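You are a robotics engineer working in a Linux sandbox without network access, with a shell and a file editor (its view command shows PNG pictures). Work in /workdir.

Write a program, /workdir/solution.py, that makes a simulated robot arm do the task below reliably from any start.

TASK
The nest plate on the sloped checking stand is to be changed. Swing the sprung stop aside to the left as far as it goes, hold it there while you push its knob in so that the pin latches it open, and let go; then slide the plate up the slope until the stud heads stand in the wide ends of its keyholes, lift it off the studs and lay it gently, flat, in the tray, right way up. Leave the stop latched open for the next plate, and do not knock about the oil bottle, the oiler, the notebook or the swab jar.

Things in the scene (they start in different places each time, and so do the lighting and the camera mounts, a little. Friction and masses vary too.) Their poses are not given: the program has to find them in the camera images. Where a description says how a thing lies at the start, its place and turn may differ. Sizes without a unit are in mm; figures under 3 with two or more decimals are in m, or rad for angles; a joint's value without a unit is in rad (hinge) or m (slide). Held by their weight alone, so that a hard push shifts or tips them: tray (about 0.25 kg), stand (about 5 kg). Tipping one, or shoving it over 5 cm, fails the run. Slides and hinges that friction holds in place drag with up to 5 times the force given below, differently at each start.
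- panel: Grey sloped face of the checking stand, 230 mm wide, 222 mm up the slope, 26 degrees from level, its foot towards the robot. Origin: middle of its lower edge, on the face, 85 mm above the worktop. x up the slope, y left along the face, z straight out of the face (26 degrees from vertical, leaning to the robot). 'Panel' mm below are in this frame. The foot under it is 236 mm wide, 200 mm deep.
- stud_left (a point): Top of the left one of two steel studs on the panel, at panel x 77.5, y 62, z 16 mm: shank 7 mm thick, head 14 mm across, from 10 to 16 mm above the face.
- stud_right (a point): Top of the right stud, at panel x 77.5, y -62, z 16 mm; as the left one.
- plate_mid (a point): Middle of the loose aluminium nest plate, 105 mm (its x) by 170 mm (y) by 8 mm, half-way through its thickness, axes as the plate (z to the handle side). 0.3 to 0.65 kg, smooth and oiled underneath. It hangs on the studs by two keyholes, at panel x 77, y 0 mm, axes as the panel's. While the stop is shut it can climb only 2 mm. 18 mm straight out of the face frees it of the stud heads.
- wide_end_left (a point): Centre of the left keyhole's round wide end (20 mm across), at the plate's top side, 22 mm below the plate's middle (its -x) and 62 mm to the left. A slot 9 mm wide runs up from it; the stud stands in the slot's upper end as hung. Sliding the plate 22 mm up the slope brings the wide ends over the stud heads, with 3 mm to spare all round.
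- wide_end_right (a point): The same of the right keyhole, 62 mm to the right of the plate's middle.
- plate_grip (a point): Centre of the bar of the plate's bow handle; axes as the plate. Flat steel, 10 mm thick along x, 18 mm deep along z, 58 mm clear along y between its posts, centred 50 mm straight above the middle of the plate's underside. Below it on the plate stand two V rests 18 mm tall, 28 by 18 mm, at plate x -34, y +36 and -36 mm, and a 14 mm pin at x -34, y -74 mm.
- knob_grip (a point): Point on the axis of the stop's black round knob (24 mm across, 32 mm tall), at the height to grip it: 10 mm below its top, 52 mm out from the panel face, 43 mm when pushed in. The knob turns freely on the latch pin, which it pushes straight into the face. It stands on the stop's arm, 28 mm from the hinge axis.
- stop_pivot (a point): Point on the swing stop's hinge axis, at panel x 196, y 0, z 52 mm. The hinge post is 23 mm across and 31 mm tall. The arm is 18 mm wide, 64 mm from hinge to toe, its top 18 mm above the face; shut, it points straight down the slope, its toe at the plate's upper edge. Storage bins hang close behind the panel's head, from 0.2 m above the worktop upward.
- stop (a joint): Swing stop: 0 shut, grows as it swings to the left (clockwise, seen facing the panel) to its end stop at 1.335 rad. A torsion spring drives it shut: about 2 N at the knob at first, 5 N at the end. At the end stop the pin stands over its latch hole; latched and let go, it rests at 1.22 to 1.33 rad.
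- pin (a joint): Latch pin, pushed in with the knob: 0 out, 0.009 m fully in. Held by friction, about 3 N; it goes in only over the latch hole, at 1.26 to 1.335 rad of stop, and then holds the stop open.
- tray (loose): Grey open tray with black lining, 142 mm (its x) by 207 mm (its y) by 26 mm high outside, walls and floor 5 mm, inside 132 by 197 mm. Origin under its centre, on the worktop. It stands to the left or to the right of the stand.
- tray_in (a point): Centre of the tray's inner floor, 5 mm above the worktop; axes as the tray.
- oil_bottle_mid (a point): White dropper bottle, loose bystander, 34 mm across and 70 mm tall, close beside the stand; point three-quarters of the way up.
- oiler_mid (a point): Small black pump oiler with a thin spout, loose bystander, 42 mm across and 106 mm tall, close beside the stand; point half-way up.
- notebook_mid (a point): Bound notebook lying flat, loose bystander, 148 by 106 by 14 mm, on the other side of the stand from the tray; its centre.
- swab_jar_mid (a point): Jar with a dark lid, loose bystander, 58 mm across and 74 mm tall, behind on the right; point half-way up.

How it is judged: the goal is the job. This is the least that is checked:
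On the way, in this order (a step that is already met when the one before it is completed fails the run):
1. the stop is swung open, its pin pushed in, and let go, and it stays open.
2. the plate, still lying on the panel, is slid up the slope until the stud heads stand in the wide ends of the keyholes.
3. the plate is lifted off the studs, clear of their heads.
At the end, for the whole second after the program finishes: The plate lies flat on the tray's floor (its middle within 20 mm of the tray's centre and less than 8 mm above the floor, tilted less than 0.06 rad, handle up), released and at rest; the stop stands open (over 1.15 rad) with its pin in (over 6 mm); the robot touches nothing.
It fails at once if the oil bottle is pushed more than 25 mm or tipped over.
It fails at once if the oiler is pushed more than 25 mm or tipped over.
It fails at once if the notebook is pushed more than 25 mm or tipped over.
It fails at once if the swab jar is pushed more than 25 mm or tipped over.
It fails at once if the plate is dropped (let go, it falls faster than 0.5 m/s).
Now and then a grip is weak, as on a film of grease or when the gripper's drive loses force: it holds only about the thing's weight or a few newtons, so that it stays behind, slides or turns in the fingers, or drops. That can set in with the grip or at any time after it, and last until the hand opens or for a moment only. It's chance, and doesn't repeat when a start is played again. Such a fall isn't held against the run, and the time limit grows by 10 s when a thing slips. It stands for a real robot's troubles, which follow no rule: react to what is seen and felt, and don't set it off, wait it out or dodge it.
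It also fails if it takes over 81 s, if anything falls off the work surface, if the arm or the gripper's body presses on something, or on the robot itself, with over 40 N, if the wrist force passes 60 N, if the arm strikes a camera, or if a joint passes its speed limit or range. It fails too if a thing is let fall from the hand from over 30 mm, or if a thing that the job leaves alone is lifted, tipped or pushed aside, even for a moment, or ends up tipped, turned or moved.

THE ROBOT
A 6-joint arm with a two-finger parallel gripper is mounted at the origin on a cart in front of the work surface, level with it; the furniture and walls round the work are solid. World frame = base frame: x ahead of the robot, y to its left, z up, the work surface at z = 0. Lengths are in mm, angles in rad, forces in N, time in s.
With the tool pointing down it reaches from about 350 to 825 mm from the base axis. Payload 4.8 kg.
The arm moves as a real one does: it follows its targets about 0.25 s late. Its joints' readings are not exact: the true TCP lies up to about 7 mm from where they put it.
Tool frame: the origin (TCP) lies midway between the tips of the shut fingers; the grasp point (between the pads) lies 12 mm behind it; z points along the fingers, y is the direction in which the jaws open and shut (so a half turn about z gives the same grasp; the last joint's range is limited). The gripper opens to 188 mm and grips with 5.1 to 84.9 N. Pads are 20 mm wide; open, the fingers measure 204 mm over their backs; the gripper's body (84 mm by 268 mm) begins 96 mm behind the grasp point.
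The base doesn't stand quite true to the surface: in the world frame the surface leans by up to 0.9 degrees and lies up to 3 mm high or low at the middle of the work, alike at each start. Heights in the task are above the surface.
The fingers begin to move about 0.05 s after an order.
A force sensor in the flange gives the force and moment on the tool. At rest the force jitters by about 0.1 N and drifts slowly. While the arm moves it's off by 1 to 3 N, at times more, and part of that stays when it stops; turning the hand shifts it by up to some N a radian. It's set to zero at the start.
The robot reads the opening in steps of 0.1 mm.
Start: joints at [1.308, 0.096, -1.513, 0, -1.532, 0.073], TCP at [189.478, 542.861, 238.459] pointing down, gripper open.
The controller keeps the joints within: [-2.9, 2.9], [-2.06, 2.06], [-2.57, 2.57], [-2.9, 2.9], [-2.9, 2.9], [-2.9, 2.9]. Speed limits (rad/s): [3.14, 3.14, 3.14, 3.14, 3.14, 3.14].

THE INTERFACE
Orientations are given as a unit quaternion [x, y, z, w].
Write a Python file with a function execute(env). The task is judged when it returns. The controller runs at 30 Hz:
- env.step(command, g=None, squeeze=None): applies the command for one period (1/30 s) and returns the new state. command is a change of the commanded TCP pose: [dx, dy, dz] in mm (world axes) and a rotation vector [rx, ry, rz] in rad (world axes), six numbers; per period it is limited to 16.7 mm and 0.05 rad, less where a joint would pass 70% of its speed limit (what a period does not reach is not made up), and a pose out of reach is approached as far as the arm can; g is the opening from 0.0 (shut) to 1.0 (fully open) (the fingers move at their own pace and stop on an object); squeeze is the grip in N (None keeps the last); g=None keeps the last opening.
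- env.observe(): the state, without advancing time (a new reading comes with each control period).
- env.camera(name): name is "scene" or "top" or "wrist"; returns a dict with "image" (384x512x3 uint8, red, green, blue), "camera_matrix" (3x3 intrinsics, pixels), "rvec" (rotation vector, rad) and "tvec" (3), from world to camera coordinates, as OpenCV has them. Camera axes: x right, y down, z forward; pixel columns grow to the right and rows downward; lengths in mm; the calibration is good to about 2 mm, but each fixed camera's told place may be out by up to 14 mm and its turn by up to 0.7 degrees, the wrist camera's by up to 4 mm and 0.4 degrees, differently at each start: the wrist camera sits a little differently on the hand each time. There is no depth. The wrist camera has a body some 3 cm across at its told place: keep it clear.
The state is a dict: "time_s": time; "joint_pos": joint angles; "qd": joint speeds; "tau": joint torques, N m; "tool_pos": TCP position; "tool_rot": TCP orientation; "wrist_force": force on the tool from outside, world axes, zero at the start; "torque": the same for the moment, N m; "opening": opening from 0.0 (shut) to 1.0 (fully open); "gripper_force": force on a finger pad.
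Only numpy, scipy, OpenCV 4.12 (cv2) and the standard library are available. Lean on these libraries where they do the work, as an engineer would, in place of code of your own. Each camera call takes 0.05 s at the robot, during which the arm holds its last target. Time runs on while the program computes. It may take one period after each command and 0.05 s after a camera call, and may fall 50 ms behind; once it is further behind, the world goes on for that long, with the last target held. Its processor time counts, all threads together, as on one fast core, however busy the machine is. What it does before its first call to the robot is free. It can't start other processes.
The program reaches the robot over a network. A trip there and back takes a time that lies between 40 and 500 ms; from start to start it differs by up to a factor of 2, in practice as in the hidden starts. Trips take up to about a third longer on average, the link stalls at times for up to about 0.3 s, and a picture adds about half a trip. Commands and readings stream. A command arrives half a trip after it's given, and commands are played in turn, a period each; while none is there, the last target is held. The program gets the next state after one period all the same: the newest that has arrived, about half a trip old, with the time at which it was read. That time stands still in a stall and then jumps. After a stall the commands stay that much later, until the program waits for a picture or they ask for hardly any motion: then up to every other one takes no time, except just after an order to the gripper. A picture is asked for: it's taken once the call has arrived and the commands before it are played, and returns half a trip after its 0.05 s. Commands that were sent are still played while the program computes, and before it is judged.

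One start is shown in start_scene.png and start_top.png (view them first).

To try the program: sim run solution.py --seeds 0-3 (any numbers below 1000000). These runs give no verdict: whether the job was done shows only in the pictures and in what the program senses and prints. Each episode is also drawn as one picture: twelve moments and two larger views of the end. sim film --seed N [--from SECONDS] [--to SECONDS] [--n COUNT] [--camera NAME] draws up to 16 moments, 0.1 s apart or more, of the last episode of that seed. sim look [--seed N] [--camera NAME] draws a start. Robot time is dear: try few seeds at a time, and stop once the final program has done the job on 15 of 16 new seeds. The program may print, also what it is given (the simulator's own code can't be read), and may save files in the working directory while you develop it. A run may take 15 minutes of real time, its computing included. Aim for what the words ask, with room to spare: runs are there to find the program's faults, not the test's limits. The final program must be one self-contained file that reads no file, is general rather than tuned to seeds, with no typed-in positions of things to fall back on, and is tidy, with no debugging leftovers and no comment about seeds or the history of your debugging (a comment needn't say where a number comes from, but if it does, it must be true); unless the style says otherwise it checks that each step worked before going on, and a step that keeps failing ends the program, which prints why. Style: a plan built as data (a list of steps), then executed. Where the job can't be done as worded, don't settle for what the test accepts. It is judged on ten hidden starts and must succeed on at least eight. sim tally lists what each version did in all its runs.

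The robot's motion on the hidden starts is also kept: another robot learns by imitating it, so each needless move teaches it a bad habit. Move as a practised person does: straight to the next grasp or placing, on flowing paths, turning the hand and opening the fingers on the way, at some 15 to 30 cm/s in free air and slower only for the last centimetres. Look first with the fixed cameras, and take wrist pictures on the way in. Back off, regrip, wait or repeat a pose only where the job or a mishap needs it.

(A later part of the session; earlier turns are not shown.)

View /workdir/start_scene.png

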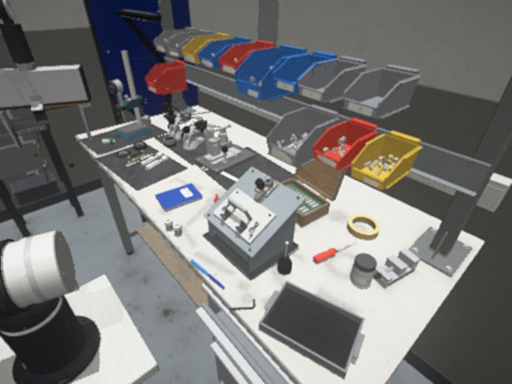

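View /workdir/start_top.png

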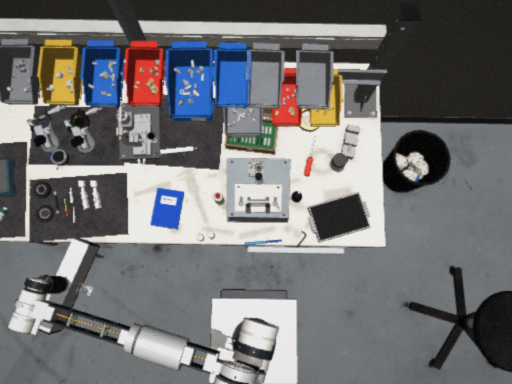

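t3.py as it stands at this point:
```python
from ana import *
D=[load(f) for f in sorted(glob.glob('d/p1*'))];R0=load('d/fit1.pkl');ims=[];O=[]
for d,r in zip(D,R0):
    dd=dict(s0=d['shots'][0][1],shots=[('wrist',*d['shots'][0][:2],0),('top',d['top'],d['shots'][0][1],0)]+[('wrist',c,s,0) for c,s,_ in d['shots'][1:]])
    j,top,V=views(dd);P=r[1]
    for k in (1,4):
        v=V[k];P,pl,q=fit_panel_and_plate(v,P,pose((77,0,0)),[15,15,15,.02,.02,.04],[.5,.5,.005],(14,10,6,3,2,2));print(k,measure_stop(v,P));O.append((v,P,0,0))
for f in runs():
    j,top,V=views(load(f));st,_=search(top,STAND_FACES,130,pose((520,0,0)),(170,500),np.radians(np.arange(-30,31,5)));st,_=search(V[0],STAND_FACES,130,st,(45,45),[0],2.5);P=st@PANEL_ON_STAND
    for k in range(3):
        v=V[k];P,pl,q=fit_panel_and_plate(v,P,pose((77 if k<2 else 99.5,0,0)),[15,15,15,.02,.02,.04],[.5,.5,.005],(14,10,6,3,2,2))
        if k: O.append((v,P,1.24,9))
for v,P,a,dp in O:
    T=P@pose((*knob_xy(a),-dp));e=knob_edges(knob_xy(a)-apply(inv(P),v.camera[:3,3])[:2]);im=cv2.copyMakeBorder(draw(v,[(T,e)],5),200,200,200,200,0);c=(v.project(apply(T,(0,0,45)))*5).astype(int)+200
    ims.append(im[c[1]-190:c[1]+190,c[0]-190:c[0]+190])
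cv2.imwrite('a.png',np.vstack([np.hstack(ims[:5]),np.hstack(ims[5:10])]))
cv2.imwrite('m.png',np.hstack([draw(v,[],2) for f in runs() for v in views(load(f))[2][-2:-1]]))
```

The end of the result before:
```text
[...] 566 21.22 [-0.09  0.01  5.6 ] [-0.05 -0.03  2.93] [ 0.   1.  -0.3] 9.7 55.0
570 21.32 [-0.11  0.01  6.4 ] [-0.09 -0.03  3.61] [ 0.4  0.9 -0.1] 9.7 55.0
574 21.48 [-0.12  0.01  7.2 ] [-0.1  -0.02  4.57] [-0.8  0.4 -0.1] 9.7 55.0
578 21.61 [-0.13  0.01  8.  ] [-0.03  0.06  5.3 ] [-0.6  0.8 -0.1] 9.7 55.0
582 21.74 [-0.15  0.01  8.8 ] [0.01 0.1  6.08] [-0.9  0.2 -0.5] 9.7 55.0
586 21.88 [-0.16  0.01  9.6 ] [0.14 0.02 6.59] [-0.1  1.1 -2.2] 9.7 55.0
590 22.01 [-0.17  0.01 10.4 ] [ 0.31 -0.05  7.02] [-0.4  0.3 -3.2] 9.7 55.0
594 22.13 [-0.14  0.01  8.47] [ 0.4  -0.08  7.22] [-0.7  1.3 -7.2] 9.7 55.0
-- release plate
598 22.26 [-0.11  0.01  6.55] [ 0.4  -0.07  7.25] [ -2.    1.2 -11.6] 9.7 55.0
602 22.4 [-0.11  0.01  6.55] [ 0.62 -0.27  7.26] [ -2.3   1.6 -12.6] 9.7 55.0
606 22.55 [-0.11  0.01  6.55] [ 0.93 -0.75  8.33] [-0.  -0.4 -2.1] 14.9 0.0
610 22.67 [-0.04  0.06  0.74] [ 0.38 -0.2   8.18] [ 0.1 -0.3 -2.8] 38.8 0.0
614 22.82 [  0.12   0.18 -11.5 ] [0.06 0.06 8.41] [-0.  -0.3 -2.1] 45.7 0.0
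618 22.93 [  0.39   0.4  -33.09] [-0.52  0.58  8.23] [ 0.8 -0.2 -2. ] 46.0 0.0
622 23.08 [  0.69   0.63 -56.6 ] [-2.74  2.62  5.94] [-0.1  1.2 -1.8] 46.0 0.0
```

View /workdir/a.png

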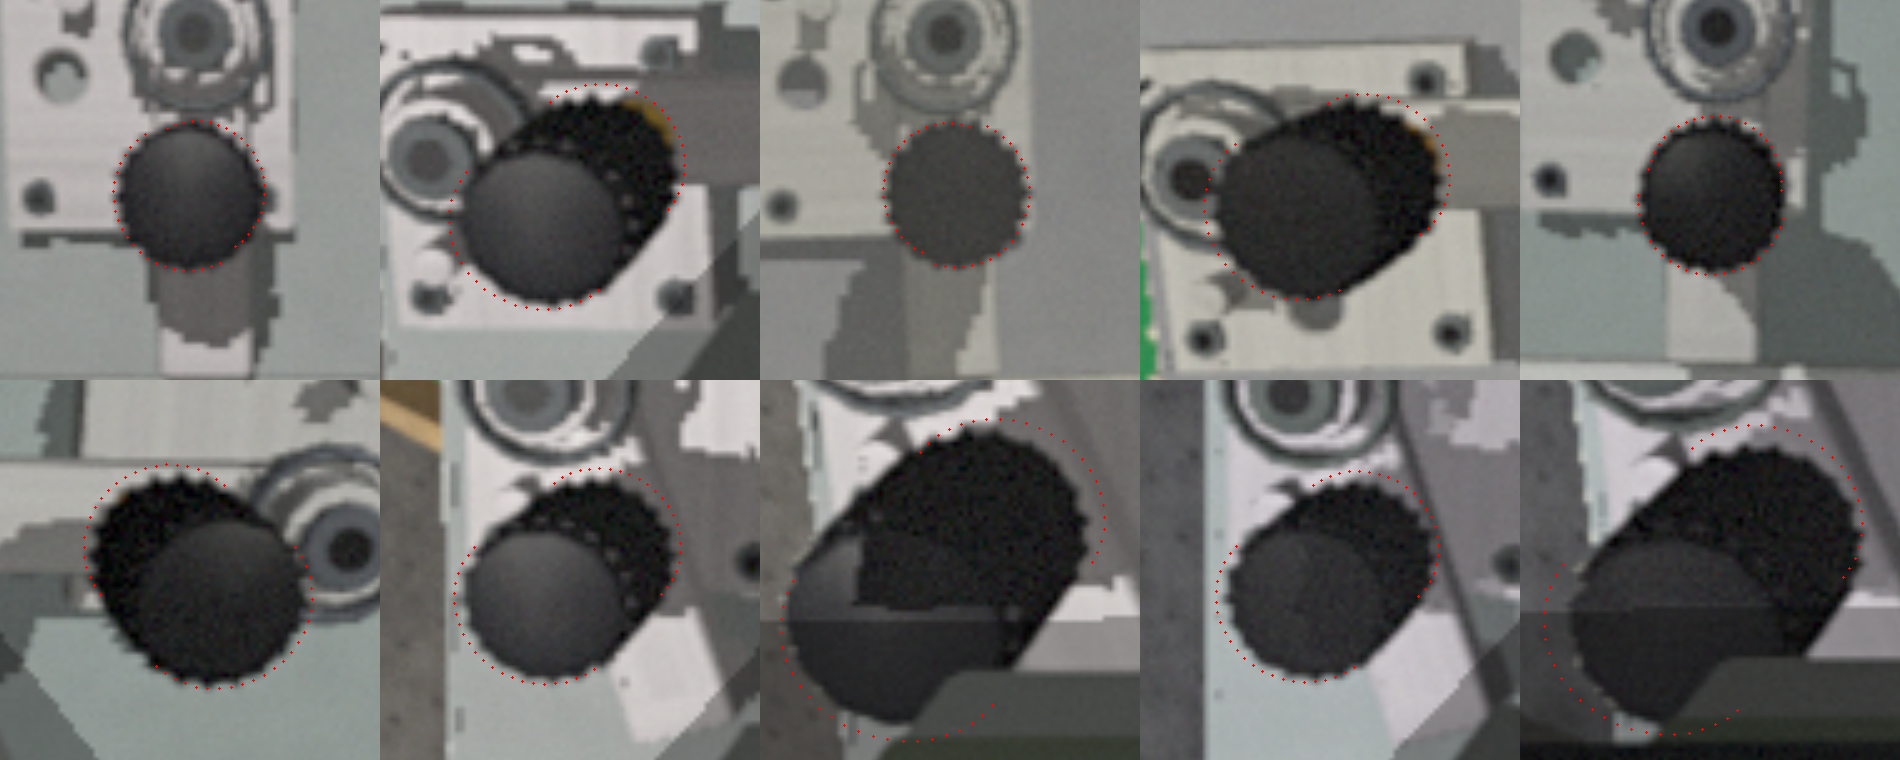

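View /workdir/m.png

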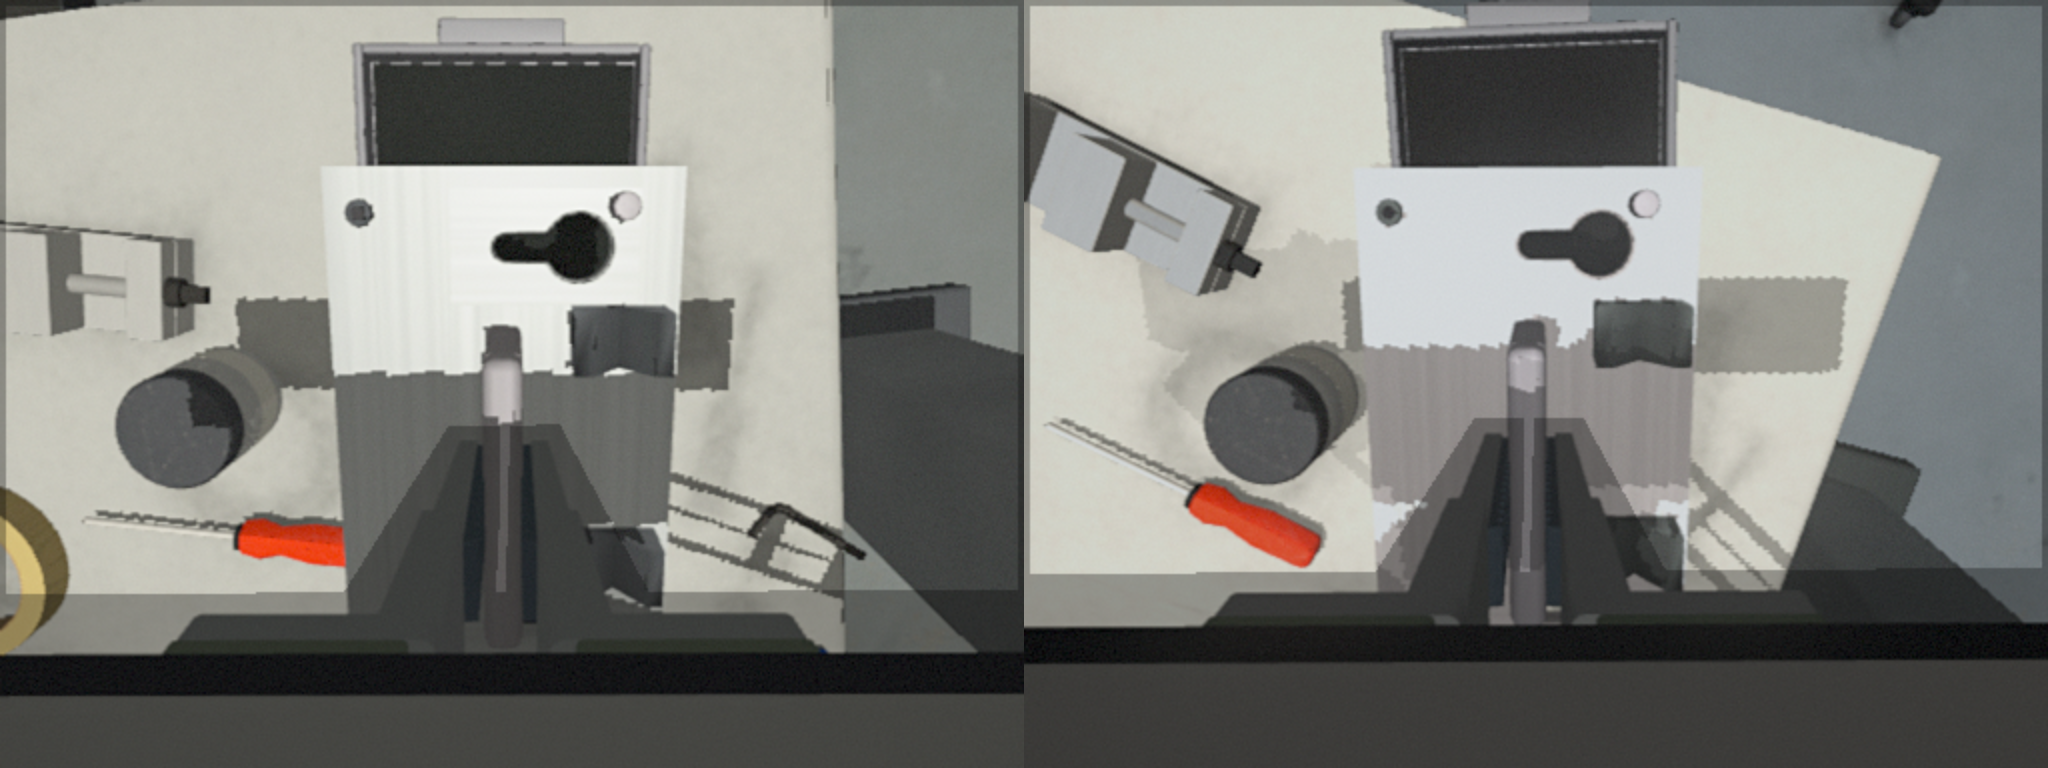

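```bash
cd /workdir; cat >> t3.py <<'E'
side=[o for o in O]
def ed(g,v,P,a):
    away=knob_xy(a)-apply(inv(P),v.camera[:3,3])[:2]
    top,bot=(outline(circle(0,0,z,1,48),5,-1) for z in(0,0));top=top[top[:,:2]@away>0];bot=bot[bot[:,:2]@away<0];return top,bot
def S(r,z): 
    T=np.diag([r,r,1.,1]);T[2,3]=z;return T
EE=[ed(0,*o[:3]) for o in O]
def lay(x):
    out=[]
    for k,((v,P,a,dp),(t,b)) in enumerate(zip(O,EE)):
        T=P@pose((*knob_xy(a+(x[3+k] if dp else 0)),-dp));out+=[(v,T@S(11.7+x[0],58+x[1]),t),(v,T@S(11.7+x[0],32+x[2]),b)]
    return out
x,q=align(lay,[1,3,3]+[.05]*len(O),(5,3,2,2));print('RES',x[:3]+[11.7,58,32],x[3:]+1.24,q)
E
python3 t3.py | grep RES
```

```text
RES [12.2  57.49 35.61] [1.24 1.24 1.24 1.24 1.24 1.24 1.23 1.25 1.22 1.19] 0.8435374149659864
```

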